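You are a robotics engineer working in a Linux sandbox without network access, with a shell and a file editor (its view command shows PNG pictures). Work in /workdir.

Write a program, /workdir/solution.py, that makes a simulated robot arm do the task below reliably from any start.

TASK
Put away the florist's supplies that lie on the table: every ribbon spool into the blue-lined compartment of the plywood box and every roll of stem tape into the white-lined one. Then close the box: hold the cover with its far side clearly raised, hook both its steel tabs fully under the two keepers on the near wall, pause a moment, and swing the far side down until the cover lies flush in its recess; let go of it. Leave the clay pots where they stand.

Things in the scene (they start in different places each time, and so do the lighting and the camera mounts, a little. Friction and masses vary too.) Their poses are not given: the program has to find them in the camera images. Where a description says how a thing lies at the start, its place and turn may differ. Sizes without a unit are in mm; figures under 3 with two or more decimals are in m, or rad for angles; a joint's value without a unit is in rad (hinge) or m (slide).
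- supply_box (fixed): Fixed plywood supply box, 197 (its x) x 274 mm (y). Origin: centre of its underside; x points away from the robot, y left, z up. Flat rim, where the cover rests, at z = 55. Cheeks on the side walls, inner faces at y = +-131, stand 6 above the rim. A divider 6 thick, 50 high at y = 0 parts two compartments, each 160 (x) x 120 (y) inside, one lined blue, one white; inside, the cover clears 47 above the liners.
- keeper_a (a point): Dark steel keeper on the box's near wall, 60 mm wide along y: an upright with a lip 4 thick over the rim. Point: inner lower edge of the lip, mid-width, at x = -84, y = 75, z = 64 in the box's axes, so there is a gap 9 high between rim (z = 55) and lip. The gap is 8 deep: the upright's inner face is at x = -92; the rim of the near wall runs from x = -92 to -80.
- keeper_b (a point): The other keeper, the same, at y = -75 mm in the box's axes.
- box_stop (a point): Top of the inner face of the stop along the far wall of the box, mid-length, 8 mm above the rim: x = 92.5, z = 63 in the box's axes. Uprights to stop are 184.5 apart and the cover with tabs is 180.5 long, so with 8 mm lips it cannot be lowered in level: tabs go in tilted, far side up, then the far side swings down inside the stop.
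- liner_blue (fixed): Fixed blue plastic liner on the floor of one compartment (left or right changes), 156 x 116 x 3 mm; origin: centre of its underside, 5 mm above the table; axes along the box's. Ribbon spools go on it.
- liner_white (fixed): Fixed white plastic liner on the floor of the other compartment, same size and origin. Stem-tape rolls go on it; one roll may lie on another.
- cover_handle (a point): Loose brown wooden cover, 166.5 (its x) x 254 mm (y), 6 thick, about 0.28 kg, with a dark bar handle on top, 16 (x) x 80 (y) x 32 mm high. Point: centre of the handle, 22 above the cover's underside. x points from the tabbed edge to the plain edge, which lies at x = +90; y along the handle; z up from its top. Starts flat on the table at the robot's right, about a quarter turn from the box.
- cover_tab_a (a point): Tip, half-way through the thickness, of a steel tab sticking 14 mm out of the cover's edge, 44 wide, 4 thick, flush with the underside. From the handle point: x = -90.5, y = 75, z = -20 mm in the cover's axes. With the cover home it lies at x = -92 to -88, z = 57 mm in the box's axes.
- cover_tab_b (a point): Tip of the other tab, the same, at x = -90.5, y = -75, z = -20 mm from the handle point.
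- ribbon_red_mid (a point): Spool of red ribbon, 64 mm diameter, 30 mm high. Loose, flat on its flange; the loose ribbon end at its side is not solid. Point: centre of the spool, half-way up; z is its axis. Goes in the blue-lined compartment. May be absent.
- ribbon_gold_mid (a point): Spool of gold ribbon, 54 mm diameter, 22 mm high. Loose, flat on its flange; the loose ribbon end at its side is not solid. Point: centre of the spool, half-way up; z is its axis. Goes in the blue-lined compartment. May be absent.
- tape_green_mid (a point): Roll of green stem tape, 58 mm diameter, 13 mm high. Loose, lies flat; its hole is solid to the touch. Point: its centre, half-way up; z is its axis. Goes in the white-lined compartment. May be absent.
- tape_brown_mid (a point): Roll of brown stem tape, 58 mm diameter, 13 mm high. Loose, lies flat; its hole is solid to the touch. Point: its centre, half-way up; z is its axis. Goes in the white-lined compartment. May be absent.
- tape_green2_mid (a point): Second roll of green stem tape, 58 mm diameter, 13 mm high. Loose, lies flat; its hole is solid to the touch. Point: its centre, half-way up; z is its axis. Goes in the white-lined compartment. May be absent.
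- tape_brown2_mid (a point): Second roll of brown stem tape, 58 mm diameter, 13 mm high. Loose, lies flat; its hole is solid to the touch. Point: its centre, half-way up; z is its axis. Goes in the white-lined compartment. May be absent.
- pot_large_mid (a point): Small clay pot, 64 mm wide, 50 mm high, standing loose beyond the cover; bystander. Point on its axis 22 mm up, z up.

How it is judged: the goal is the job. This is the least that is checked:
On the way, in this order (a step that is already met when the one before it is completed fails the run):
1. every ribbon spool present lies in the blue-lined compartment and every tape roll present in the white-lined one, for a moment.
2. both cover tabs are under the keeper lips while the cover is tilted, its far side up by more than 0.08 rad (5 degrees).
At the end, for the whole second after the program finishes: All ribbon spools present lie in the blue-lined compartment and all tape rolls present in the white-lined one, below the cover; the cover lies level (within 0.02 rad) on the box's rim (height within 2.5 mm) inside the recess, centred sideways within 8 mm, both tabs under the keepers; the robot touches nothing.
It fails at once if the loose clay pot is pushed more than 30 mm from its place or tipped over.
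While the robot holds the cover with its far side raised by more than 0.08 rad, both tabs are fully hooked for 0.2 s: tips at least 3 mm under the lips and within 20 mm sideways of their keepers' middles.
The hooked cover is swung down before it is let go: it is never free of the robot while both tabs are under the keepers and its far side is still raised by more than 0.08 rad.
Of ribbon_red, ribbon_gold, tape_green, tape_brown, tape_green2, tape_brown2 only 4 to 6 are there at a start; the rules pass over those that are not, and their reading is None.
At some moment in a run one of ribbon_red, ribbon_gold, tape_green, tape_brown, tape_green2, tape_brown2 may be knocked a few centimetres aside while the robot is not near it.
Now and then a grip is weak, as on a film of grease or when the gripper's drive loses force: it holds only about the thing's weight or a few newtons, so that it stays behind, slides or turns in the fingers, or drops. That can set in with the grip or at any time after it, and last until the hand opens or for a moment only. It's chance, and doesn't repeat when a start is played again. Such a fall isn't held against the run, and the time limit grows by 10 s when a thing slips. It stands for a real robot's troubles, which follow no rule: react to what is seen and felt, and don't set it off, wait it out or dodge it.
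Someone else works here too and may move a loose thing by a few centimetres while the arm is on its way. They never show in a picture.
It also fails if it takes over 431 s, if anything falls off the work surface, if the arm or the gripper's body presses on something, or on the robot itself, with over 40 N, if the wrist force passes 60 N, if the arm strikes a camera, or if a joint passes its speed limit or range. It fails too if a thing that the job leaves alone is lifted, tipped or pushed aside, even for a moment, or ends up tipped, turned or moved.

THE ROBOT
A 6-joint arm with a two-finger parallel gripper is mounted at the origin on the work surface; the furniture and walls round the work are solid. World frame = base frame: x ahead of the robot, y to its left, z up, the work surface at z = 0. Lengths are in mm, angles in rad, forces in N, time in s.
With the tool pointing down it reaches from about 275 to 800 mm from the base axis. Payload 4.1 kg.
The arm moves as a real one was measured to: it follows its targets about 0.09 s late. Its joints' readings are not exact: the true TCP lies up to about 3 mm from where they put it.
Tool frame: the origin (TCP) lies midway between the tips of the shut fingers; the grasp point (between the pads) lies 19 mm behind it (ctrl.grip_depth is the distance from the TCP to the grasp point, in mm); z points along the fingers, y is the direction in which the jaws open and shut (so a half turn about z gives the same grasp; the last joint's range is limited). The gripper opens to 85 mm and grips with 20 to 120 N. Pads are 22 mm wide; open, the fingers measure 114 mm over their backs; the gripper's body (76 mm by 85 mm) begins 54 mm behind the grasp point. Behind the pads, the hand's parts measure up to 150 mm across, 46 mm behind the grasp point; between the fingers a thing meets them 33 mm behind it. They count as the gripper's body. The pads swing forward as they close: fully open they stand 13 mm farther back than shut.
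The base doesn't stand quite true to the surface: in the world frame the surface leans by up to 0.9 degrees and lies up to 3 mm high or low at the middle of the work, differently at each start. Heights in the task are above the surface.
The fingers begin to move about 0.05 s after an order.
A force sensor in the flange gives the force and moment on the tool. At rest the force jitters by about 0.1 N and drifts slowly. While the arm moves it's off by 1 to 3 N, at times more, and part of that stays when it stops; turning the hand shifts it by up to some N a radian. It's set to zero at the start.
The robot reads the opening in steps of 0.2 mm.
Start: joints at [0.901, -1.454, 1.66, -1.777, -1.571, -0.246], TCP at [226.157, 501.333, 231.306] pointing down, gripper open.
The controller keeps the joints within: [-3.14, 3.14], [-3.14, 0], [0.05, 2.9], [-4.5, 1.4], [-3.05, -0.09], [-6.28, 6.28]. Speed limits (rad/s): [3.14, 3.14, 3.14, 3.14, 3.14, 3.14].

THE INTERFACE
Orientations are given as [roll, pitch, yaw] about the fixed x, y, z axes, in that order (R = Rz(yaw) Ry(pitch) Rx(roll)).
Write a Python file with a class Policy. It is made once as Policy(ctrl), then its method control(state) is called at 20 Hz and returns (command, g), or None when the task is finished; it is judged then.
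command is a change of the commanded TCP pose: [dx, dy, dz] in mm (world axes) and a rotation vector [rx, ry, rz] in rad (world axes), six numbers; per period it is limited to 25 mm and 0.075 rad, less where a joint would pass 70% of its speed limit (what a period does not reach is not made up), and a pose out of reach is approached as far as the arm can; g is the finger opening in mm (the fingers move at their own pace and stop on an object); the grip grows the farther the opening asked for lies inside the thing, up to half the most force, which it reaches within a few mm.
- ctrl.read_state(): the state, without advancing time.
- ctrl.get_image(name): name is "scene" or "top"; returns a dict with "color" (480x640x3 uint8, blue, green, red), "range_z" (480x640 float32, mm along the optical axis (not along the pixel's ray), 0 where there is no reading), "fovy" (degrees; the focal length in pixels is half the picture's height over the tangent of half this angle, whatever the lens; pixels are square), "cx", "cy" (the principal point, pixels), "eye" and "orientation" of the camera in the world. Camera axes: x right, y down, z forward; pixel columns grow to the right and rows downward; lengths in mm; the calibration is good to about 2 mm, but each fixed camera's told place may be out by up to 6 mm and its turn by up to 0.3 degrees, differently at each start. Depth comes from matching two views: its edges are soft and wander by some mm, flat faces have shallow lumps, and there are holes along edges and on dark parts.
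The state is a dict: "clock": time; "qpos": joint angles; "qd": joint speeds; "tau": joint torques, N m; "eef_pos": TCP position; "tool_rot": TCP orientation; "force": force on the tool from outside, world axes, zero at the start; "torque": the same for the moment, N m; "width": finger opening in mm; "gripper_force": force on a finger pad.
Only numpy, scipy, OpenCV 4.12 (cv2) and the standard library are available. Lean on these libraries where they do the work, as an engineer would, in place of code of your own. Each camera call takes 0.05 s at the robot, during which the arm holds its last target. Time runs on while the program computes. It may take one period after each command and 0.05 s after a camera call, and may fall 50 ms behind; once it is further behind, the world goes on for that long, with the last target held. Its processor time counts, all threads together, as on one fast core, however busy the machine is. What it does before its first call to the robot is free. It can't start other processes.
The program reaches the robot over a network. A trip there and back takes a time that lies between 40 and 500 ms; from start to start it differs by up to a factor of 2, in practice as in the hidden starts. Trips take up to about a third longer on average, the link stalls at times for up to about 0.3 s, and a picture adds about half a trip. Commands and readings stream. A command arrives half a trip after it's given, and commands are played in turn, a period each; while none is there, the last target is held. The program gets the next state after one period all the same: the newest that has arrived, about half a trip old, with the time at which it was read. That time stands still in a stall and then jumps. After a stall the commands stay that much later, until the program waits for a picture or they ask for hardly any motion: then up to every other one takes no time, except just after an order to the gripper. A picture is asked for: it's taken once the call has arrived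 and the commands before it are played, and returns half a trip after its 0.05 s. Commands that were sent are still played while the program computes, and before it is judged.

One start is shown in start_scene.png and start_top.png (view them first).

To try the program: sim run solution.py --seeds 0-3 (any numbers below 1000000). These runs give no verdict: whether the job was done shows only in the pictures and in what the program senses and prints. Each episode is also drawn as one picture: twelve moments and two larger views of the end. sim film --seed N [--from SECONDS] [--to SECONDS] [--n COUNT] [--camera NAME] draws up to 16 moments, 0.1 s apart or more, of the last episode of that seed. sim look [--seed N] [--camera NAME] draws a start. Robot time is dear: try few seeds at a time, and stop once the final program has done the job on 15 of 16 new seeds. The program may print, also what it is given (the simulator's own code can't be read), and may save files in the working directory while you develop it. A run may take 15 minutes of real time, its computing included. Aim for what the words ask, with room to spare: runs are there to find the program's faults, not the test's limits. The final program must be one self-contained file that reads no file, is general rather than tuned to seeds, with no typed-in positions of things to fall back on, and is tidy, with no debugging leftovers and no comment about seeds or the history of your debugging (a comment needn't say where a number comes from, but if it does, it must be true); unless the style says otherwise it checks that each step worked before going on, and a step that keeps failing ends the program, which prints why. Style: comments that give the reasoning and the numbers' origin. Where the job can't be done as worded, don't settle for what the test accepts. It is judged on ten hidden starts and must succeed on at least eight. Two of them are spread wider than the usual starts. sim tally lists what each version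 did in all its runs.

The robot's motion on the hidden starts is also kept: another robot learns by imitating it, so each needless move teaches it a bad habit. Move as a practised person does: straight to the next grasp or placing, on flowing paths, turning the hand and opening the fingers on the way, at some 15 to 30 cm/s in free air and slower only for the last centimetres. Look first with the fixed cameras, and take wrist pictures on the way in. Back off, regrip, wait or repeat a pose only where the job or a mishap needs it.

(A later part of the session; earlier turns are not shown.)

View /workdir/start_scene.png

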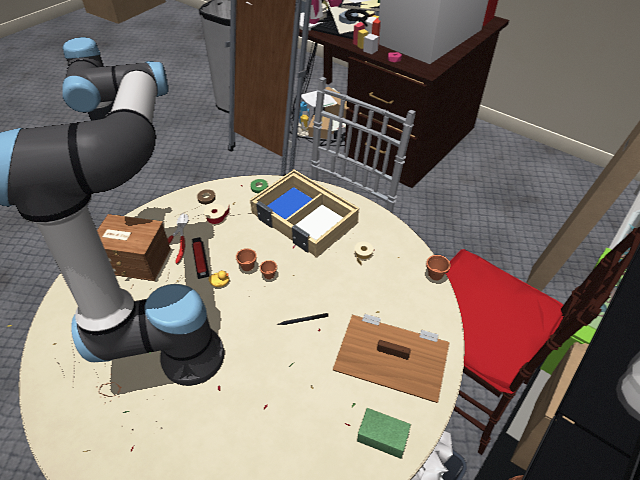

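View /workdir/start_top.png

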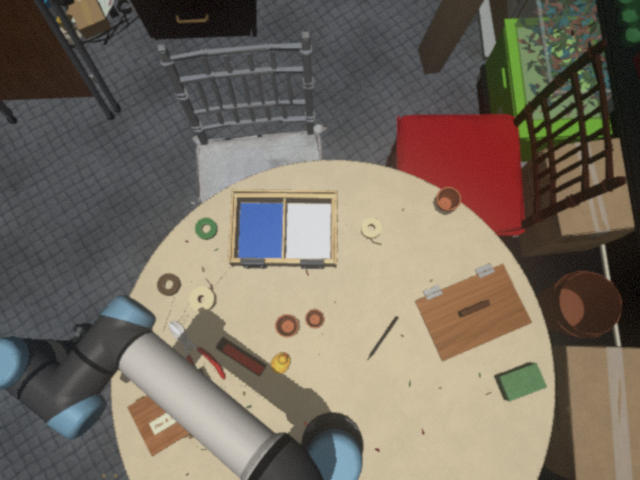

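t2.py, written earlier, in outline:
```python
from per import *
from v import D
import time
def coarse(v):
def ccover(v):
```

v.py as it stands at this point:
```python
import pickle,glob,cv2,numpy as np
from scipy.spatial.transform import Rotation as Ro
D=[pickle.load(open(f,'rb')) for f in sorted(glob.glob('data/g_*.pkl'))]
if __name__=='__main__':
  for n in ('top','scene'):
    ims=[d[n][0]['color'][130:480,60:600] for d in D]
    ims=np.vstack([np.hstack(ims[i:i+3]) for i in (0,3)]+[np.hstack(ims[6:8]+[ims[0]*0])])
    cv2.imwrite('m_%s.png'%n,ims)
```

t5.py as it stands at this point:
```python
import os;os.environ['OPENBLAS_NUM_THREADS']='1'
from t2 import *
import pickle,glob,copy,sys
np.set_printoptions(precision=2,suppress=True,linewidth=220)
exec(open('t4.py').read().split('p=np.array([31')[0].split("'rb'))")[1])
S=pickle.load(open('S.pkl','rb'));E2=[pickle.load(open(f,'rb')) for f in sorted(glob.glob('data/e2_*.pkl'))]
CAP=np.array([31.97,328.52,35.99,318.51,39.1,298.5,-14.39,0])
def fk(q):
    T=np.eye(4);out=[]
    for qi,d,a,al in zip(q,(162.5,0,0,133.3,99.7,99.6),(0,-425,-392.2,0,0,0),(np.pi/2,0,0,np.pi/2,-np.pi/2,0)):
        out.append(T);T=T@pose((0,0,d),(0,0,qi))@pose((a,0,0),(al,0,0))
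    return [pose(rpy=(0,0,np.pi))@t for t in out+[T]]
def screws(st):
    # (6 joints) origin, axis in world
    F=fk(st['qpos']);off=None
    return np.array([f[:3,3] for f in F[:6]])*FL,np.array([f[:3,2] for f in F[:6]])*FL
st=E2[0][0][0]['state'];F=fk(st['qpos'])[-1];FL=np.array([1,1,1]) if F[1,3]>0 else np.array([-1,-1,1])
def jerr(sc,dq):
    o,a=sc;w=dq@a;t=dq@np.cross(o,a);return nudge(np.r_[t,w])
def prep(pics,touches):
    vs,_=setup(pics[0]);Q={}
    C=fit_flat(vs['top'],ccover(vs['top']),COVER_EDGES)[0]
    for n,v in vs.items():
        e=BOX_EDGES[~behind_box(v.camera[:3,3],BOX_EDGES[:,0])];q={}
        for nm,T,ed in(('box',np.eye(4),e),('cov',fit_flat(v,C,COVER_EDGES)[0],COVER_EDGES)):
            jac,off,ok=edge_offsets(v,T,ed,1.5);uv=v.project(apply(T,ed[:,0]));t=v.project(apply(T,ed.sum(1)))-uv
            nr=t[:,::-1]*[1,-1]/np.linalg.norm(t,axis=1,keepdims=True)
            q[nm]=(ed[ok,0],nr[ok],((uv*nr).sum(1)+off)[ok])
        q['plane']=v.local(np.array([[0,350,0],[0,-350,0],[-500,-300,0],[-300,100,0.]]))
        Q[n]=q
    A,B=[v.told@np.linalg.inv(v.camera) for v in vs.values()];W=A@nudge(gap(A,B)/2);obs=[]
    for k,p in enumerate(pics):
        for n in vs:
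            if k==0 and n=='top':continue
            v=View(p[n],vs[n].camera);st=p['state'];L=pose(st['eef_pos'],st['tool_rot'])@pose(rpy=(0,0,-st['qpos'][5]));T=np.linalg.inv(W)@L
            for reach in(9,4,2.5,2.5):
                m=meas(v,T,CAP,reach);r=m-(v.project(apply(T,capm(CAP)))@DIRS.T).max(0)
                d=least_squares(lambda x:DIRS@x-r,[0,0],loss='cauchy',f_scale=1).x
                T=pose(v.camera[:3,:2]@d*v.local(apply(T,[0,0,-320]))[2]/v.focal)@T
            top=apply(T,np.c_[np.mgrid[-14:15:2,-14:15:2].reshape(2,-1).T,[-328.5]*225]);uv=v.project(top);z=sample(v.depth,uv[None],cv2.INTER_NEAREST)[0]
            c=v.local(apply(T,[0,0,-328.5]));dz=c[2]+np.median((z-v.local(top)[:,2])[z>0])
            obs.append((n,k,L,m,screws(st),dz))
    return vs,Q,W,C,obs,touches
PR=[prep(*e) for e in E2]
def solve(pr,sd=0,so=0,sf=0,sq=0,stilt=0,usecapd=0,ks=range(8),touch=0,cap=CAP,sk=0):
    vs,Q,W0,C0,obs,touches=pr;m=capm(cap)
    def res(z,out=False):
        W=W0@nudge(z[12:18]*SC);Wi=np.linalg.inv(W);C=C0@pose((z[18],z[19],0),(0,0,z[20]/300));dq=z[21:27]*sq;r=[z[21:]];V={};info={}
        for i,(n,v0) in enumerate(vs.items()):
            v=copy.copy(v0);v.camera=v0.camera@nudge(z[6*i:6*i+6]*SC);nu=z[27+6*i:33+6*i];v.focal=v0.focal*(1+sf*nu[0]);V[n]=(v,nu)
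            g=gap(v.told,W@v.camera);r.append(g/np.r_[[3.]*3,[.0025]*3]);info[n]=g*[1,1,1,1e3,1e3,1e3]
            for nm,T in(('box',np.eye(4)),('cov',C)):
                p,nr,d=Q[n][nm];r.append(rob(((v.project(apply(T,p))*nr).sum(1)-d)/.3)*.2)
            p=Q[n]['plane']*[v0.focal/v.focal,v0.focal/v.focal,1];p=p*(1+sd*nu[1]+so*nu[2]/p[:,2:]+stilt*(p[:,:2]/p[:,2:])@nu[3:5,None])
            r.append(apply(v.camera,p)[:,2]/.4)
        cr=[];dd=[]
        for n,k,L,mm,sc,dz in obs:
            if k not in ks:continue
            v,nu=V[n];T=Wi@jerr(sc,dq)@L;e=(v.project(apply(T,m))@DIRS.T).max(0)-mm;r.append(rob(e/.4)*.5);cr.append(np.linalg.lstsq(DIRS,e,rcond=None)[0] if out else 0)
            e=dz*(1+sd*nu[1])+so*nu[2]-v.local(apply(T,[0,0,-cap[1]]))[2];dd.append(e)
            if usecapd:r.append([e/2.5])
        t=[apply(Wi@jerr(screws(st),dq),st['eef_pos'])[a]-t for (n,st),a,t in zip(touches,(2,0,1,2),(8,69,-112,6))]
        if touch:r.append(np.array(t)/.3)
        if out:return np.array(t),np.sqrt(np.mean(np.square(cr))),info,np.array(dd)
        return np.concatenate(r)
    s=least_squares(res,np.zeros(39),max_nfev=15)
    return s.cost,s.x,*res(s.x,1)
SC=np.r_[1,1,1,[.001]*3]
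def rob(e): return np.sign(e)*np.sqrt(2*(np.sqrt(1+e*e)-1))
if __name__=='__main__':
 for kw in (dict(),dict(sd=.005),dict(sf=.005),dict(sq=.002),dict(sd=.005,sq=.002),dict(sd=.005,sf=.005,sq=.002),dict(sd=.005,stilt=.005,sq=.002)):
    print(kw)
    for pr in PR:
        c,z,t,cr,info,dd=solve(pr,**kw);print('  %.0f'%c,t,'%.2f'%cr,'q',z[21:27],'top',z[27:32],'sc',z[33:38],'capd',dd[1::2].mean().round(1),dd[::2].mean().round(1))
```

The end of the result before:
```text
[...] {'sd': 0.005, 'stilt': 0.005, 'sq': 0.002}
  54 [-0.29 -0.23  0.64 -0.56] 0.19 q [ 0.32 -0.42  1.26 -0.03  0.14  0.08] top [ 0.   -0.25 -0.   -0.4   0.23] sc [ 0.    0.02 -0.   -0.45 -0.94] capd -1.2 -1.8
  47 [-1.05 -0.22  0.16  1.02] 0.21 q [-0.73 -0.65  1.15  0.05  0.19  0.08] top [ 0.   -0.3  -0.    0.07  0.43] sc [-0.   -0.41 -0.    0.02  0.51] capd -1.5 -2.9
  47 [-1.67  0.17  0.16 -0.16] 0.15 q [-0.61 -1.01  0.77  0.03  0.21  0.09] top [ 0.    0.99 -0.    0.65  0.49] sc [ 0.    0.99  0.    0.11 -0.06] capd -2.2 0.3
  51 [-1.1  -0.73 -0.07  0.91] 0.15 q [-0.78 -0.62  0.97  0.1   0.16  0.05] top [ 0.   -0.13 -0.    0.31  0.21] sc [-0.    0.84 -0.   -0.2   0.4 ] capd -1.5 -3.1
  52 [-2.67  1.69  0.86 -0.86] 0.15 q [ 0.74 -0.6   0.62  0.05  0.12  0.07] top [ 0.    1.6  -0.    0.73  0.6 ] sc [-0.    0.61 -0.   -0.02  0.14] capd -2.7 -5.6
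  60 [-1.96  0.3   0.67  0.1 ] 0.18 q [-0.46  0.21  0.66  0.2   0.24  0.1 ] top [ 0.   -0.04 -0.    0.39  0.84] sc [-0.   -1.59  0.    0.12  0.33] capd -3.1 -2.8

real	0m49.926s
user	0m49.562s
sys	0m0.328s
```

```bash
cd /workdir; cat > t6.py <<'E'
from t5 import *
import t5,per
from multiprocessing import Pool
def cost(a):
    cap,k=a
    return sum(solve(pr,sd=.005,touch=1,cap=cap)[0] for pr in PR)
cap=CAP.copy()
with Pool(4) as P:
  for it in range(2):
    for j in (1,3,5,0,2,4,6):
        h=1.;c=P.map(cost,[(cap+np.eye(8)[j]*d,0) for d in(-h,0,h)]);cap[j]+=np.clip(-h*(c[2]-c[0])/2/max(c[2]+c[0]-2*c[1],1e-3),-2,2)
    print(cap,c[1])
for ks in ((0,1),(0,1,2),range(8)):
    print(ks)
    for pr in PR:
        c,z,t,cr,info,dd=solve(pr,sd=.005,cap=cap,ks=ks);zf=solve(pr,sd=.005,cap=cap)[1]
        p=[-170,400,0]
        print(t,'left',apply(nudge(z[12:18]*SC),p)-apply(nudge(zf[12:18]*SC),p),info['top'],info['scene'])
E
time python3 t6.py
```

```text
[ 31.87 328.66  36.   320.51  39.02 298.25 -15.14   0.  ] 329.54640001446944
[ 32.   328.62  35.74 322.13  38.98 298.21 -15.41   0.  ] 319.7490032170234
(0, 1)
[ 0.91 -0.29 -1.94  1.87] left [-0.38  1.82 -0.56] [-0.48 -3.01  0.71  5.05 -1.32  2.09] [ 1.93 -5.33  0.1   2.1   1.04  0.77]
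[-0.64  1.7  -1.37  1.23] left [-1.22  1.75  0.35] [-1.66  0.63 -3.04  0.28  1.68  0.83] [ 0.71  2.93  2.11 -1.01 -1.14 -0.12]
[-2.84  0.67 -0.83 -2.2 ] left [-1.08  0.36  2.39] [ 1.46  2.92 -0.6  -0.    0.03  1.5 ] [ 0.6  -2.98  2.36 -0.09 -0.33 -0.57]
[-2.09  0.78 -1.31 -0.48] left [-0.96  1.16  1.43] [ 0.72 -0.9  -2.86  0.11  1.32 -0.93] [-1.38 -1.32  0.6   2.08 -1.66  2.12]
[-2.46  0.45 -1.04 -1.83] left [-0.48  0.8   0.91] [ 5.55 -0.35 -0.89  2.71  0.33  3.33] [ 2.59 -2.97  2.08 -2.2   2.54 -1.45]
[-0.09  1.24 -1.32  1.26] left [-0.98  1.31 -0.44] [ 2.62  2.44 -1.33  2.61 -0.39  2.82] [-0.5  -3.79  1.42 -1.14 -1.91 -2.28]
(0, 1, 2)
[ 0.32 -0.84 -0.47  1.25] left [ 0.23  0.36 -0.12] [ 0.63 -3.18 -1.78  5.24 -1.07  2.16] [ 2.76 -4.89 -1.72  2.25  1.33  0.17]
[-1.21  0.75 -0.72  0.61] left [-0.5   0.95  0.65] [-1.16  0.4  -4.41  0.97  1.83  0.06] [ 1.55  2.98  1.17 -0.59 -0.88 -1.32]
[-2.28  0.18 -0.63 -1.64] left [-0.65  0.14  1.85] [ 1.76  2.52 -1.17 -0.07 -0.02  1.34] [ 1.24 -2.7   1.8  -0.1  -0.45 -0.6 ]
[-1.91  0.12 -0.84 -0.32] left [-0.39  0.63  1.16] [ 1.09 -1.12 -3.98  0.35  1.43 -1.31] [-0.64 -1.07 -0.25  2.19 -1.61  1.71]
[-2.58  0.66 -0.22 -1.98] left [-0.51  0.07  1.09] [ 6.29 -0.71 -1.78  2.34  0.41  4.09] [ 2.95 -2.67  1.14 -2.3   2.61 -1.29]
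[-0.68  0.25 -0.78  0.62] left [-0.23  0.6  -0.13] [ 2.89  2.39 -2.74  3.3  -0.11  1.8 ] [ 0.31 -3.83  0.67 -0.75 -1.71 -3.49]
range(0, 8)
[ 0.34 -0.49 -0.04  1.37] left [0. 0. 0.] [ 1.27 -3.09 -3.9   4.96 -1.33  2.26] [ 2.73 -3.96 -2.32  2.55  1.34  0.72]
[-0.88 -0.3  -0.1   0.7 ] left [0. 0. 0.] [-1.19  0.15 -6.5   1.62  2.37 -1.9 ] [ 4.07  3.05 -0.69 -0.54 -1.53 -2.84]
[ 0.08 -1.14 -0.75  1.21] left [0. 0. 0.] [ 3.97  1.33 -1.77 -0.37 -1.61 -0.75] [ 4.73 -0.49  0.17  0.73 -2.26 -0.49]
[-0.66 -0.94 -0.53  0.94] left [0. 0. 0.] [ 2.11 -2.14 -5.02  0.1   1.04 -3.45] [ 2.8  -0.56 -2.    2.15 -3.23  0.77]
[-1.04  0.34  0.01  0.14] left [0. 0. 0.] [ 7.79 -0.65 -2.74  2.16 -0.53  4.66] [ 4.4  -0.27 -0.64 -1.52  1.92  0.  ]
[-0.91 -0.11 -0.25  0.42] left [0. 0. 0.] [ 3.31  2.65 -3.73  3.72 -0.04  1.53] [ 1.41 -3.65 -0.16 -0.59 -2.03 -4.21]

real	2m30.951s
user	5m59.395s
sys	0m0.527s
```

```bash
cd /workdir; cat > t7.py <<'E'
from t2 import *
import pickle,glob
E2=[pickle.load(open(f,'rb')) for f in sorted(glob.glob('data/e2_*.pkl'))]
def warp(v,img,z,x0=-300,x1=130,y0=130,y1=520,s=1.):
    x,y=np.meshgrid(np.arange(x1,x0,-s),np.arange(y1,y0,-s),indexing='ij')
    return sample(img,v.project(np.dstack([x,y,0*x+z])),cv2.INTER_LINEAR)
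rows=[]
for d in (D[1],D[3],D[5],E2[3][0][0]):
    vs,_=setup(d);row=[]
    for v in vs.values():
        h=v.cloud()[...,2].copy();col=cv2.applyColorMap(np.clip(np.nan_to_num(h+8)/50*255,0,255).astype(np.uint8),cv2.COLORMAP_TURBO)
        row+=[warp(v,v.colour,18),warp(v,col,18)]
    rows.append(np.hstack(row))
cv2.imwrite('a.png',np.vstack(rows).clip(0,255).astype(np.uint8))
E
python3 t7.py
```

View /workdir/a.png

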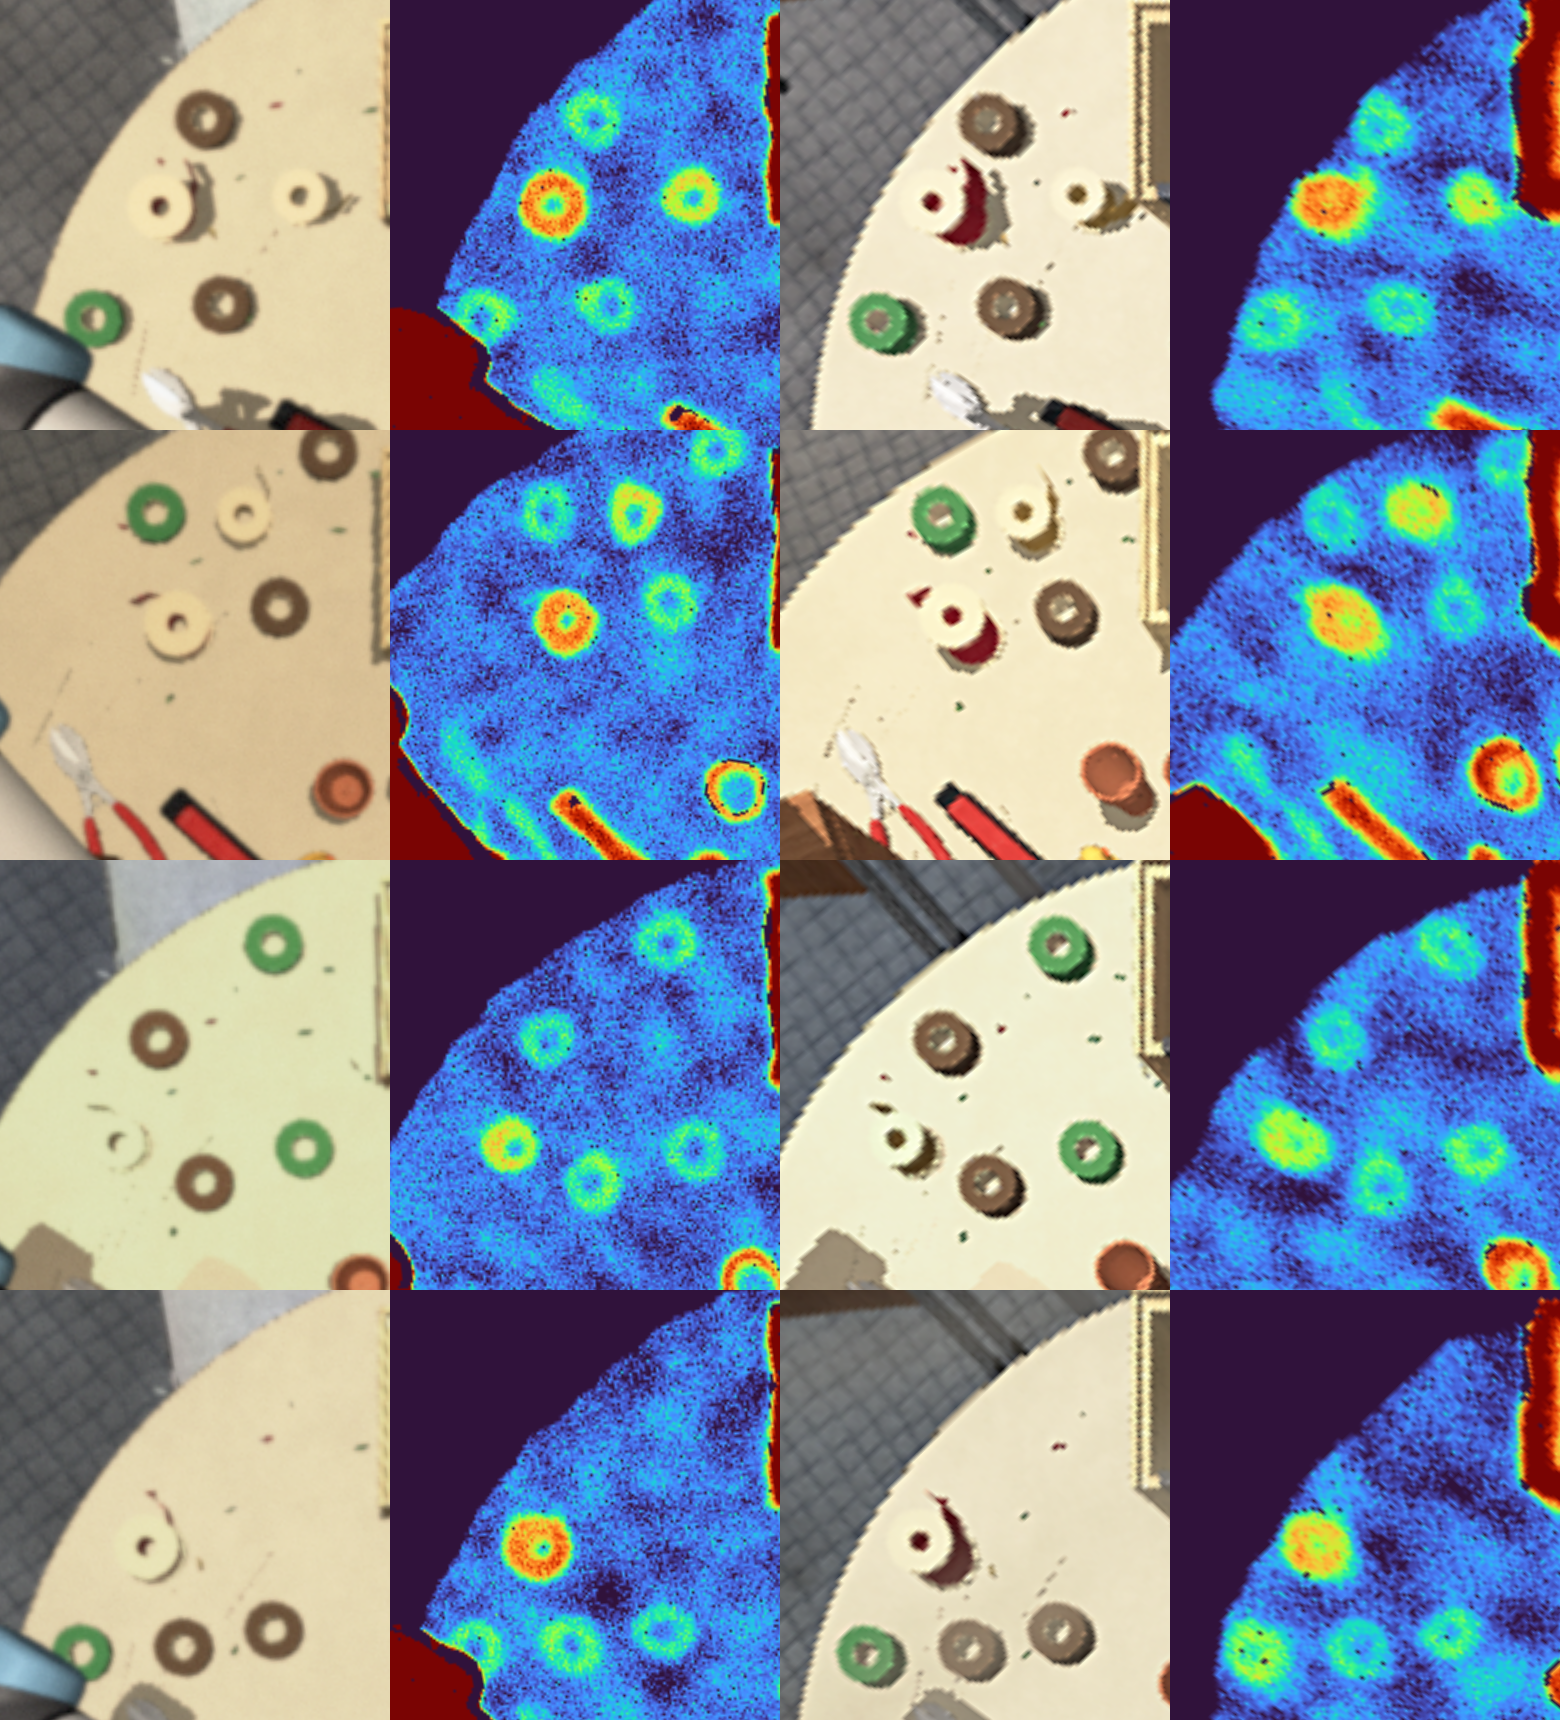

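```bash
cd /workdir; cat > p1.py <<'E'
"""Put ribbon spools and stem tape into the supply box, then hook and close its cover.

Everything is planned in the box's axes (z = 0 is the table), in mm, rad, N and s.

Two facts shape the program.  The arm is stiff (45 N/mm, measured by touching the table) and
its readings come back about 0.5 s after a command, so touch can only guard moves of a few
mm/s.  And the cameras' told poses put things up to 10 mm off, while the cover has 2 mm of
room in the keepers.  So the cameras are calibrated during the job, against the box, the
cover and the blue cap on the arm's last joint, and the held cover is measured against the
box in the same pictures just before it is hooked.
"""
from collections import namedtuple

import cv2
import numpy as np
from numpy.linalg import inv, norm
from scipy.optimize import least_squares
from scipy.spatial.transform import Rotation

cv2.setNumThreads(1)  # the time of all threads is charged, so more of them gain nothing


class Failure(Exception):
    """A step cannot be done; the program ends and prints why."""


# ------------------------------------------------------------------------------ geometry

def pose(xyz=(0, 0, 0), rpy=(0, 0, 0)):
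    T = np.eye(4)
    T[:3, :3] = Rotation.from_euler("xyz", rpy).as_matrix()
    T[:3, 3] = xyz
    return T


def coordinates(T):
    """[x, y, z, roll, pitch, yaw] of a pose."""
    return np.r_[T[:3, 3], Rotation.from_matrix(T[:3, :3]).as_euler("xyz")]


def nudge(x):
    """Pose from a shift and a rotation vector."""
    T = np.eye(4)
    T[:3, :3] = cv2.Rodrigues(np.array(x[3:], float))[0]
    T[:3, 3] = x[:3]
    return T


def gap(A, B):
    """The nudge that takes pose A to pose B."""
    D = inv(A) @ B
    return np.r_[D[:3, 3], Rotation.from_matrix(D[:3, :3]).as_rotvec()]


def apply(T, points):
    return np.asarray(points, float) @ T[:3, :3].T + T[:3, 3]


def nearest_turn(angle, to, period=2 * np.pi):
    return angle + period * np.round((to - angle) / period)


def both_sides(shapes):
    return [[(x, side * y, z) for x, y, z in shape] for shape in shapes for side in (1, -1)]


def dotted(segments, step=4.0):
    """(point, direction) pairs along straight edges, leaving out the blurred corners."""
    rows = []
    for a, b in np.array(segments, float):
        along = (b - a) / norm(b - a)
        rows += [(a + s * along, along) for s in np.arange(5.0, norm(b - a) - 5.0, step)]
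    return np.array(rows)


# Sizes are from the task's description unless a comment says otherwise.
RIM, LINER, BOX_TOP = 55.0, 8.0, 68.0
INSIDE = np.array([80.0, 123.0])  # half sizes of the box's opening
BOX_BLOCKS = np.sort(both_sides([
    [(-92, 0, 0), (-80, 137, 55)],       # near wall
    [(80, 0, 0), (98.5, 137, 55)],       # far wall
    [(-92, 123, 0), (98.5, 137, 55)],    # side wall
    [(-80, 0, 0), (80, 3, 50)],          # divider
    [(-92, 131, 0), (98.5, 137, 61)],    # cheek
    [(92.5, 0, 0), (98.5, 137, 63)],     # stop
    [(-98.5, 45, 0), (-92, 105, 68)],    # keeper's upright
    [(-92, 45, 64), (-84, 105, 68)]]), axis=1)  # keeper's lip
BOX_EDGES = dotted(both_sides([
    [(80, 3, 55), (80, 123, 55)], [(-80, 123, 55), (80, 123, 55)],  # rim
    [(-80, 3, 55), (-80, 45, 55)], [(-92, -3, 55), (-92, 45, 55)],
    [(-80, 3, 50), (80, 3, 50)], [(-84, 45, 68), (-84, 105, 68)],   # divider, lip
    [(78, 5, 8), (78, 121, 8)], [(-78, 121, 8), (78, 121, 8)], [(-78, 5, 8), (78, 5, 8)]]))  # liner

# The cover's frame lies on its underside, midway between the tips of the tabs: the line it
# swings about.  The board reaches from x = 14 to 180.5.
HANDLE = np.array([90.5, 0.0, 22.0])
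BOARD = np.array([97.25, 0.0, 6.0])  # middle of the top face
COVER_EDGES = dotted(both_sides([
    [(180.5, -3, 6), (180.5, 127, 6)], [(14, 127, 6), (180.5, 127, 6)],
    [(14, -3, 6), (14, 53, 6)], [(14, 97, 6), (14, 127, 6)]]))

# The holes' radii were read off the pictures.  "grip" is how far above the thing's underside
# the fingertips hold it: enough to miss the table by more than the calibration's error.
Kind = namedtuple("Kind", "name radius height hole grip spool")
TAPE = Kind("tape roll", 29.0, 13.0, 12.5, 4.5, False)
GOLD = Kind("gold spool", 27.0, 22.0, 9.5, 7.0, True)
RED = Kind("red spool", 32.0, 30.0, 9.5, 9.0, True)
Item = namedtuple("Item", "kind xy floor score")  # floor: the height of its underside

# The blue cap of the last joint as three circles round the tool's axis (radius, distance
# behind the TCP, slant), fitted to pictures of the arm and to touches of the box and cover.
_A = np.linspace(0, 2 * np.pi, 72, endpoint=False)
CAP = np.vstack([np.c_[r * np.cos(_A), r * np.sin(_A), slant * np.cos(_A) - behind]
                 for r, behind, slant in ((32.0, 328.6, 0), (35.7, 322.1, 0), (39.0, 298.2, 15.4))])
CAP_MIDDLE = np.array([0.0, 0.0, -315.0])
COMPASS = np.c_[np.cos(_A[::3]), np.sin(_A[::3])]


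def behind_box(eye, points):
    """Which points the box hides from the eye (ray against each block's slabs)."""
    a, b = ((BOX_BLOCKS[:, None, i] + inset - points) / (eye - points) for i, inset in ((0, 0.3), (1, -0.3)))
    enter, leave = np.minimum(a, b).max(2), np.maximum(a, b).min(2)
    return ((enter < leave) & (leave > 0)).any(0)


# ------------------------------------------------------------------------------- pictures

def sample(image, uv, how=cv2.INTER_LINEAR):
    return cv2.remap(image, uv.astype(np.float32), None, how)


class Camera:
    """A fixed camera with its estimated pose and the scale error of its depth."""

    def __init__(self, image):
        self.focal = image["range_z"].shape[0] / 2 / np.tan(np.radians(image["fovy"]) / 2)
        self.centre = np.array([image["cx"], image["cy"]])
        self.told = pose(image["eye"], image["orientation"])
        self.pose = self.told
        self.depth_scale = 1.0

    def local(self, points):
        return (points - self.pose[:3, 3]) @ self.pose[:3, :3]

    def project(self, points):
        q = self.local(points)
        return q[..., :2] / q[..., 2:] * self.focal + self.centre


class View:
    """One picture."""

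    def __init__(self, camera, image):
        self.camera = camera
        self.colour = image["color"].astype(np.float32)
        self.depth = np.where(image["range_z"] > 0, image["range_z"], np.float32("nan"))
        # Depth is soft and holed along edges, so whatever is in front counts as 3 pixels wider.
        self.front = cv2.erode(np.nan_to_num(self.depth, nan=1e4), np.ones((7, 7), np.uint8))

    def cloud(self):
        c = self.camera
        z = self.depth * np.float32(c.depth_scale)
        u, v = (((np.arange(n) - mid) / c.focal).astype(np.float32) for n, mid in zip(z.shape[::-1], c.centre))
        return cv2.transform(cv2.merge([u * z, v[:, None] * z, z]), c.pose[:3])

    def hidden(self, points, margin):
        """Which points lie more than margin behind what the camera sees there."""
        front = sample(self.front, self.camera.project(points)[None], cv2.INTER_NEAREST)[0]
        return front * self.camera.depth_scale < self.camera.local(points)[:, 2] - margin


def blobs(mask, least):
    """Masks of the connected parts with at least this many pixels, largest first."""
    _, labels, stats, _ = cv2.connectedComponentsWithStats(mask.astype(np.uint8))
    area = stats[1:, cv2.CC_STAT_AREA]
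    return [labels == 1 + k for k in np.argsort(-area) if area[k] >= least]


def fit_plane(points, limits):
    """Pose of the plane through most of the points, dropping outliers at each limit in turn."""
    A, keep = np.c_[points[:, :2], np.ones(len(points))], np.ones(len(points), bool)
    for limit in limits:
        c = np.linalg.lstsq(A[keep], points[keep, 2], rcond=None)[0]
        keep = abs(points[:, 2] - A @ c) < limit
    return pose((0, 0, c[2]), (np.arctan(c[1] / np.hypot(1, c[0])), -np.arctan(c[0]), 0))


def fit_rectangle(points):
    """Centre, sorted side lengths and direction of the short side of the enclosing rectangle."""
    centre, size, angle = cv2.minAreaRect(np.array(points[:, :2], np.float32, order="C"))
    return centre, np.sort(size), np.radians(angle + 90 * (size[0] > size[1]))


# ---------------------------------------------------------------------------- edge fitting

STEP = 0.25  # pixels between samples across an edge


def profiles(view, uv, normal, reach):
    """Offsets within reach along each normal, and the colour change over one pixel at each."""
    s = np.arange(-reach - 0.5, reach + 0.5 + STEP / 2, STEP)
    colour = sample(view.colour, uv[:, None] + s[:, None] * normal[:, None], cv2.INTER_CUBIC)
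    return s[2:-2], colour[:, 4:] - colour[:, :-4]


def peaks(s, strength):
    """Sub-pixel place of each row's peak, and whether it is an edge (15 levels: above noise)."""
    k, best = strength.argmax(1), strength.max(1)
    weight = np.maximum(strength - 0.7 * best[:, None], 0) * (abs(s - s[k, None]) <= 1) + 1e-9
    return weight @ s / weight.sum(1), (k > 0) & (k < len(s) - 1) & (best > 15)


def edge_normals(camera, T, edges):
    """Pixels and normals of a model's edges, and how a nudge of T moves them along the normals."""
    uv = camera.project(apply(T, edges[:, 0]))
    along = camera.project(apply(T, edges.sum(1))) - uv
    normal = along[:, ::-1] * [1, -1] / norm(along, axis=1, keepdims=True)
    moved = [camera.project(apply(T @ nudge(d), edges[:, 0])) - uv for d in 1e-3 * np.eye(6)]
    return uv, normal, 1e3 * np.einsum("knj,nj->nk", moved, normal)


def search_edges(view, T, edges):
    """Slide and turn T in its own plane to where its edges meet the most contrast.

    The box has parallel edges 2 pixels apart, so a local fit alone would catch the wrong ones.
    The range, 16 mm and 0.03 rad, covers the cameras' disagreement.
    """
    uv, normal, jacobian = edge_normals(view.camera, T, edges[::2])
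    s, change = profiles(view, uv, normal, 10)
    shifts = np.arange(-16, 17, 2.0)
    trials = np.stack(np.meshgrid(shifts, shifts, 0, 0, 0, np.linspace(-0.03, 0.03, 7)), -1).reshape(-1, 6)
    k = np.clip(np.rint((trials @ jacobian.T - s[0]) / STEP).astype(int), 0, len(s) - 1)
    return T @ nudge(trials[np.sqrt(norm(change, axis=2))[np.arange(len(uv)), k].sum(1).argmax()])


def measure_edges(view, T, edges, reach):
    """For the edges found: model points, pixels found, normals, offsets, offsets' Jacobian."""
    uv, normal, jacobian = edge_normals(view.camera, T, edges)
    s, change = profiles(view, uv, normal, reach)
    offset, ok = peaks(s, norm(change, axis=2))
    return edges[ok, 0], (uv + offset[:, None] * normal)[ok], normal[ok], offset[ok], jacobian[ok]


def robust_solve(A, b):
    """Linear fit in units of each row's expected error, discounting rows far beyond that."""
    return least_squares(lambda x: A @ x - b, np.zeros(A.shape[1]), lambda x: A,
                         loss="soft_l1", x_scale="jac", ftol=1e-4).x


EDGE_ERROR = 0.3  # pixels: the scatter of edge points about a good fit


def fit_flat(view, T, edges):
    """Refine the place and turn of a thing that lies flat on the table."""
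    T = search_edges(view, T, edges)
    for reach in (2, 1.5, 1.5):
        *_, offset, jacobian = measure_edges(view, T, edges, reach)
        x, y, yaw = robust_solve(jacobian[:, [0, 1, 5]] / EDGE_ERROR, offset / EDGE_ERROR)
        T = T @ pose((x, y, 0), (0, 0, yaw))
    return T


# ------------------------------------------------------------------------- box and cover

def find_table(view):
    """The surface: the plane within reach that lies near z = 0 of the robot."""
    p = view.cloud()[::3, ::3].reshape(-1, 3)
    return fit_plane(p[(abs(p[:, 2]) < 30) & (norm(p[:, :2], axis=1) < 800) & (p[:, 0] > 0)], (10, 6, 4, 4, 4))


def find_box(view):
    """Rough pose of the box (the walls round the blue liner) and the side (+-1) of that liner."""
    p, (b, g, r) = view.cloud(), cv2.split(view.colour)
    for liner in blobs((b > 1.5 * r) & (b > 1.15 * g) & (abs(p[..., 2] - LINER) < 10), 500):
        middle = p[liner].mean(0)
        # The farthest corner of the box is 225 from a liner's middle.
        high = (abs(p[..., 2] - 58) < 14) & (norm(p[..., :2] - middle[:2], axis=2) < 240)
        for walls in blobs(cv2.dilate(high.astype(np.uint8), None), 500):
            centre, size, yaw = fit_rectangle(p[walls & high])
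            if (abs(size - (197, 274)) < 25).all():
                T = pose((*centre, 0), (0, 0, nearest_turn(yaw, np.arctan2(*centre[::-1]), np.pi)))
                return T, np.sign(apply(inv(T), middle)[1])
    raise Failure("the box is not in the top picture")


def is_cover_brown(colour):
    """The cover's red is about 1.5 times its green; plywood and table stay under 1.2, pots pass 1.7."""
    b, g, r = np.moveaxis(colour, -1, 0)
    return (r > 1.25 * g) & (r < 1.75 * g) & (g > 1.1 * b)


def find_cover(view):
    """Rough pose of the cover, level or not: the brown plane of its size.  None if not seen whole."""
    p = view.cloud()
    for board in blobs(is_cover_brown(view.colour) & (abs(p[..., 2] - 60) < 70), 2000):
        plane = fit_plane(p[board], (20, 10, 6, 5))
        q = apply(inv(plane), p[board])
        centre, size, yaw = fit_rectangle(q[abs(q[:, 2]) < 5])
        if (abs(size - (166.5, 254)) < 18).all():
            # The tabs' steel straps reach some 10 mm onto the board: that edge is the less brown.
            straps = np.stack(np.meshgrid([19, 22], [-85, -75, -65, 65, 75, 85], 6), -1).reshape(-1, 3)
            options = [plane @ pose((*centre, 0), (0, 0, yaw + turn)) @ pose(-BOARD) for turn in (0, np.pi)]
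            colours = [sample(view.colour, view.camera.project(apply(T, straps))[None])[0].mean(0) for T in options]
            return options[np.argmax([b / r for b, _, r in colours])]
    return None


# ---------------------------------------------------------------------------- calibration

class Calibration:
    """Where the two cameras and the robot are, in the box's axes.

    One least-squares fit over: the told camera poses, the table's plane in each depth picture,
    the edges of box and cover in both first pictures, and all sightings of the wrist cap.  The
    sightings tie the cameras to the real hand, errors of the joint readings included.
    """
    TOLD_ERROR = np.r_[[3.0] * 3, [0.0025] * 3]  # half the stated bounds, 6 mm and 0.3 degrees
    SCALE_ERROR = 0.006  # depth scales found by this fit scatter by about this much
    PLANE_ERROR, CAP_ERROR = 0.4, 0.25  # mm, pixels
    EDGE_WEIGHT = 0.2  # neighbouring edge points share their errors; some 25 count as one
    UNIT = np.r_[1, 1, 1, 1e-3, 1e-3, 1e-3]

    def __init__(self, views):
        self.cameras = [view.camera for view in views]
        for view in views:
            view.camera.pose = inv(find_table(view)) @ view.camera.told
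        box, self.blue_side = find_box(views[0])
        seen = [BOX_EDGES[~behind_box(apply(inv(box), c.pose[:3, 3]), BOX_EDGES[:, 0])] for c in self.cameras]
        for view, edges in zip(views, seen):
            box = fit_flat(view, box, edges)
            view.camera.pose = inv(box) @ view.camera.pose
        cover = find_cover(views[0])
        if cover is None:
            raise Failure("the cover is not in the top picture")
        self.cover = pose((*cover[:2, 3], 0), (0, 0, coordinates(cover)[5]))
        self.world = self.cameras[0].told @ inv(self.cameras[0].pose)  # the box in the robot's axes

        table = np.array([[0, 350, 0], [0, -350, 0], [-500, -300, 0], [-300, 100, 0.0]])
        self.planes = [camera.local(table) for camera in self.cameras]
        self.edges = [(measure_edges(view, np.eye(4), edges, 1.5)[:3],
                       measure_edges(view, fit_flat(view, self.cover, COVER_EDGES), COVER_EDGES, 1.5)[:3])
                      for view, edges in zip(views, seen)]
        self.sightings = [np.empty((0, 5)) for _ in views]  # the cap in the robot's axes, its pixel
        self.solve()

    def solve(self):
        poses, world, cover = [camera.pose for camera in self.cameras], self.world, self.cover

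        def residuals(x):
            self.world = world @ nudge(x[14:20] * self.UNIT)
            self.cover = cover @ nudge([x[20], x[21], 0, 0, 0, 1e-3 * x[22]])
            rows = []
            for i, camera in enumerate(self.cameras):
                camera.pose = poses[i] @ nudge(x[6 * i:6 * i + 6] * self.UNIT)
                camera.depth_scale = 1 + x[12 + i] * self.SCALE_ERROR
                rows += [x[12 + i:13 + i], gap(camera.told, self.world @ camera.pose) / self.TOLD_ERROR,
                         apply(camera.pose, self.planes[i] * camera.depth_scale)[:, 2] / self.PLANE_ERROR]
                for T, (points, uv, normal) in zip((np.eye(4), self.cover), self.edges[i]):
                    miss = ((camera.project(apply(T, points)) - uv) * normal).sum(1) / EDGE_ERROR
                    rows.append(self.EDGE_WEIGHT * miss / (1 + miss ** 2 / 2) ** 0.25)  # outliers count less
                caps = self.sightings[i]
                miss = (camera.project(apply(inv(self.world), caps[:, :3])) - caps[:, 3:]).ravel() / self.CAP_ERROR
                rows.append(miss / (1 + miss ** 2 / 8) ** 0.25)
            return np.concatenate(rows)

        start = np.zeros(23)
        start[12:14] = [(camera.depth_scale - 1) / self.SCALE_ERROR for camera in self.cameras]
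        residuals(least_squares(residuals, start, method="lm", ftol=1e-3, x_scale=1.0).x)

    def sight_cap(self, view, link):
        """Find the cap's outline, given the pose of its link in the robot's axes.  True if seen."""
        camera, T = view.camera, inv(self.world) @ link
        uv = camera.project(apply(T, CAP))
        outline, shift = uv[(uv @ COMPASS.T).argmax(0)], np.zeros(2)
        for reach in (9, 4, 2.5, 2.5):
            s, change = profiles(view, outline + shift, COMPASS, reach)
            offset, ok = peaks(s, change[..., 2] - change[..., 0])  # where blue falls against red
            if ok.sum() < len(ok) / 2:
                return False
            step = robust_solve(COMPASS[ok] / EDGE_ERROR, offset[ok] / EDGE_ERROR)
            shift += step
        if (ok & (abs(offset - COMPASS @ step) < 1)).mean() < 0.75:
            return False
        i = self.cameras.index(camera)
        row = np.r_[apply(link, CAP_MIDDLE), camera.project(apply(T, CAP_MIDDLE)) + shift]
        self.sightings[i] = np.vstack([self.sightings[i], row])
        return True


# ----------------------------------------------------------------------- spools and rolls

CELL = 2.0  # mm per cell of the plan views; a pixel covers about 3 mm of table


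def rings(view, height, kind, floor, low, high):
    """Items of one kind that stand on the level floor between the plan corners low and high.

    The picture is redrawn in plan at the level of the item's top, which makes that face a
    true ring from either camera.  A ring is scored by edges that run round its rim and its hole
    (which shadows hardly disturb) and by standing at the right height.
    """
    top = floor + kind.height
    x, y = np.meshgrid(*(np.arange(a - 40, b + 40, CELL) for a, b in zip(low, high)), indexing="ij")
    uv = view.camera.project(np.dstack([x, y, np.full_like(x, top)]))
    colour, z = sample(view.colour, uv), sample(height, uv, cv2.INTER_NEAREST)
    logs = cv2.log(colour + 20)
    gx, gy = (cv2.Sobel(logs, cv2.CV_32F, *order, scale=1 / 8) for order in ((0, 1), (1, 0)))
    xx, yy, xy = (cv2.transform(a * b, np.ones((1, 3))) for a, b in ((gx, gx), (gy, gy), (gx, gy)))
    total = xx + yy + 0.04 ** 2  # a slope of 4 % a cell counts as half an edge

    u, v = np.mgrid[-20:21, -20:21].astype(np.float32) * CELL
    r, twice = np.hypot(u, v), 2 * np.arctan2(v, u)

    def band(a, b):
        inside = np.clip(np.minimum(r - a, b - r) / CELL + 0.5, 0, 1)
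        return inside / inside.sum()

    rims = 0.6 * band(kind.radius - 1, kind.radius + 1) + 0.4 * band(kind.hole - 1, kind.hole + 1)
    face, hole = band(kind.hole + 4, kind.radius - 4), band(0, kind.hole - 1)
    edged = cv2.filter2D((xx - yy) / total, -1, rims * np.cos(twice)) + cv2.filter2D(2 * xy / total, -1, rims * np.sin(twice))
    # Soft depth edges make a ring this narrow read about 2 mm low.
    level = cv2.filter2D(np.nan_to_num(np.exp(-((z - top + 2) / 6) ** 2), nan=0.3), -1, face)
    score = np.maximum(edged + 0.15, 0) * level
    found = []
    for i, j in np.argwhere((score > 0.12) & (score == cv2.dilate(score, np.ones((21, 21), np.uint8)))):
        if min(i, j, x.shape[0] - 1 - i, x.shape[1] - 1 - j) < 20:
            continue
        patch = colour[i - 20:i + 21, j - 20:j + 21]
        outer, inner = (np.einsum("ij,ijk->k", w, patch) for w in (face, hole))
        weight = np.maximum(score[i - 1:i + 2, j - 1:j + 2] - 0.7 * score[i, j], 0)
        place = np.array([np.average(g[i - 1:i + 2, j - 1:j + 2], weights=weight) for g in (x, y)])
        found.append((Item(kind, place, floor, score[i, j]),edged[i,j],level[i,j],outer,inner))
    return found
E
cat > t8.py <<'E'
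import os;os.environ['OPENBLAS_NUM_THREADS']='1'
from p1 import *
from v import D
import pickle,glob,time
np.set_printoptions(precision=2,suppress=True,linewidth=220)
E2=[pickle.load(open(f,'rb')) for f in sorted(glob.glob('data/e2_*.pkl'))]
def link(st): return pose(st['eef_pos'],st['tool_rot'])@pose(rpy=(0,0,-st['qpos'][5]))
def cal0(d):
    ims=[d[n][0] if isinstance(d[n],list) else d[n] for n in('top','scene')]
    vs=[View(Camera(i),i) for i in ims];return Calibration(vs),vs
if __name__=='__main__':
  for pics,touches in E2:
    t=time.time();cal,vs=cal0(pics[0]);t=time.time()-t;o=[];ok=''
    for k,p in enumerate(pics):
        t1=time.time()
        for c,n in zip(cal.cameras,('top','scene')): ok+='%d'%cal.sight_cap(View(c,p[n]),link(p['state']))
        cal.solve();t1=time.time()-t1
        if k in(1,7):o.append(np.array([apply(inv(cal.world),st['eef_pos'])[a]-t for (n,st),a,t in zip(touches,(2,0,1,2),(8,69,-112,6))]))
    print('%.2f %.2f'%(t,t1),ok,*o)
  for d in D[1:6:2]+[E2[3][0][0]]:
    cal,vs=cal0(d);print()
    for v in vs:
        t=time.time();h=v.cloud()[...,2].copy();F=sum([rings(v,h,k,0,(-400,-550),(250,600)) for k in(TAPE,GOLD,RED)],[]);print('t',time.time()-t)
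        for it,e,l,o,i in sorted(F,key=lambda f:round(f[0].xy[1]/30)*1000+f[0].xy[0]): print('  ',it.kind.name[:4],it.xy.round(1),'%.2f e%.2f l%.2f'%(it.score,e,l),o.round(),'hole %.2f rg %.2f'%(i.sum()/o.sum(),o[2]/o[1]))
E
python3 t8.py
```

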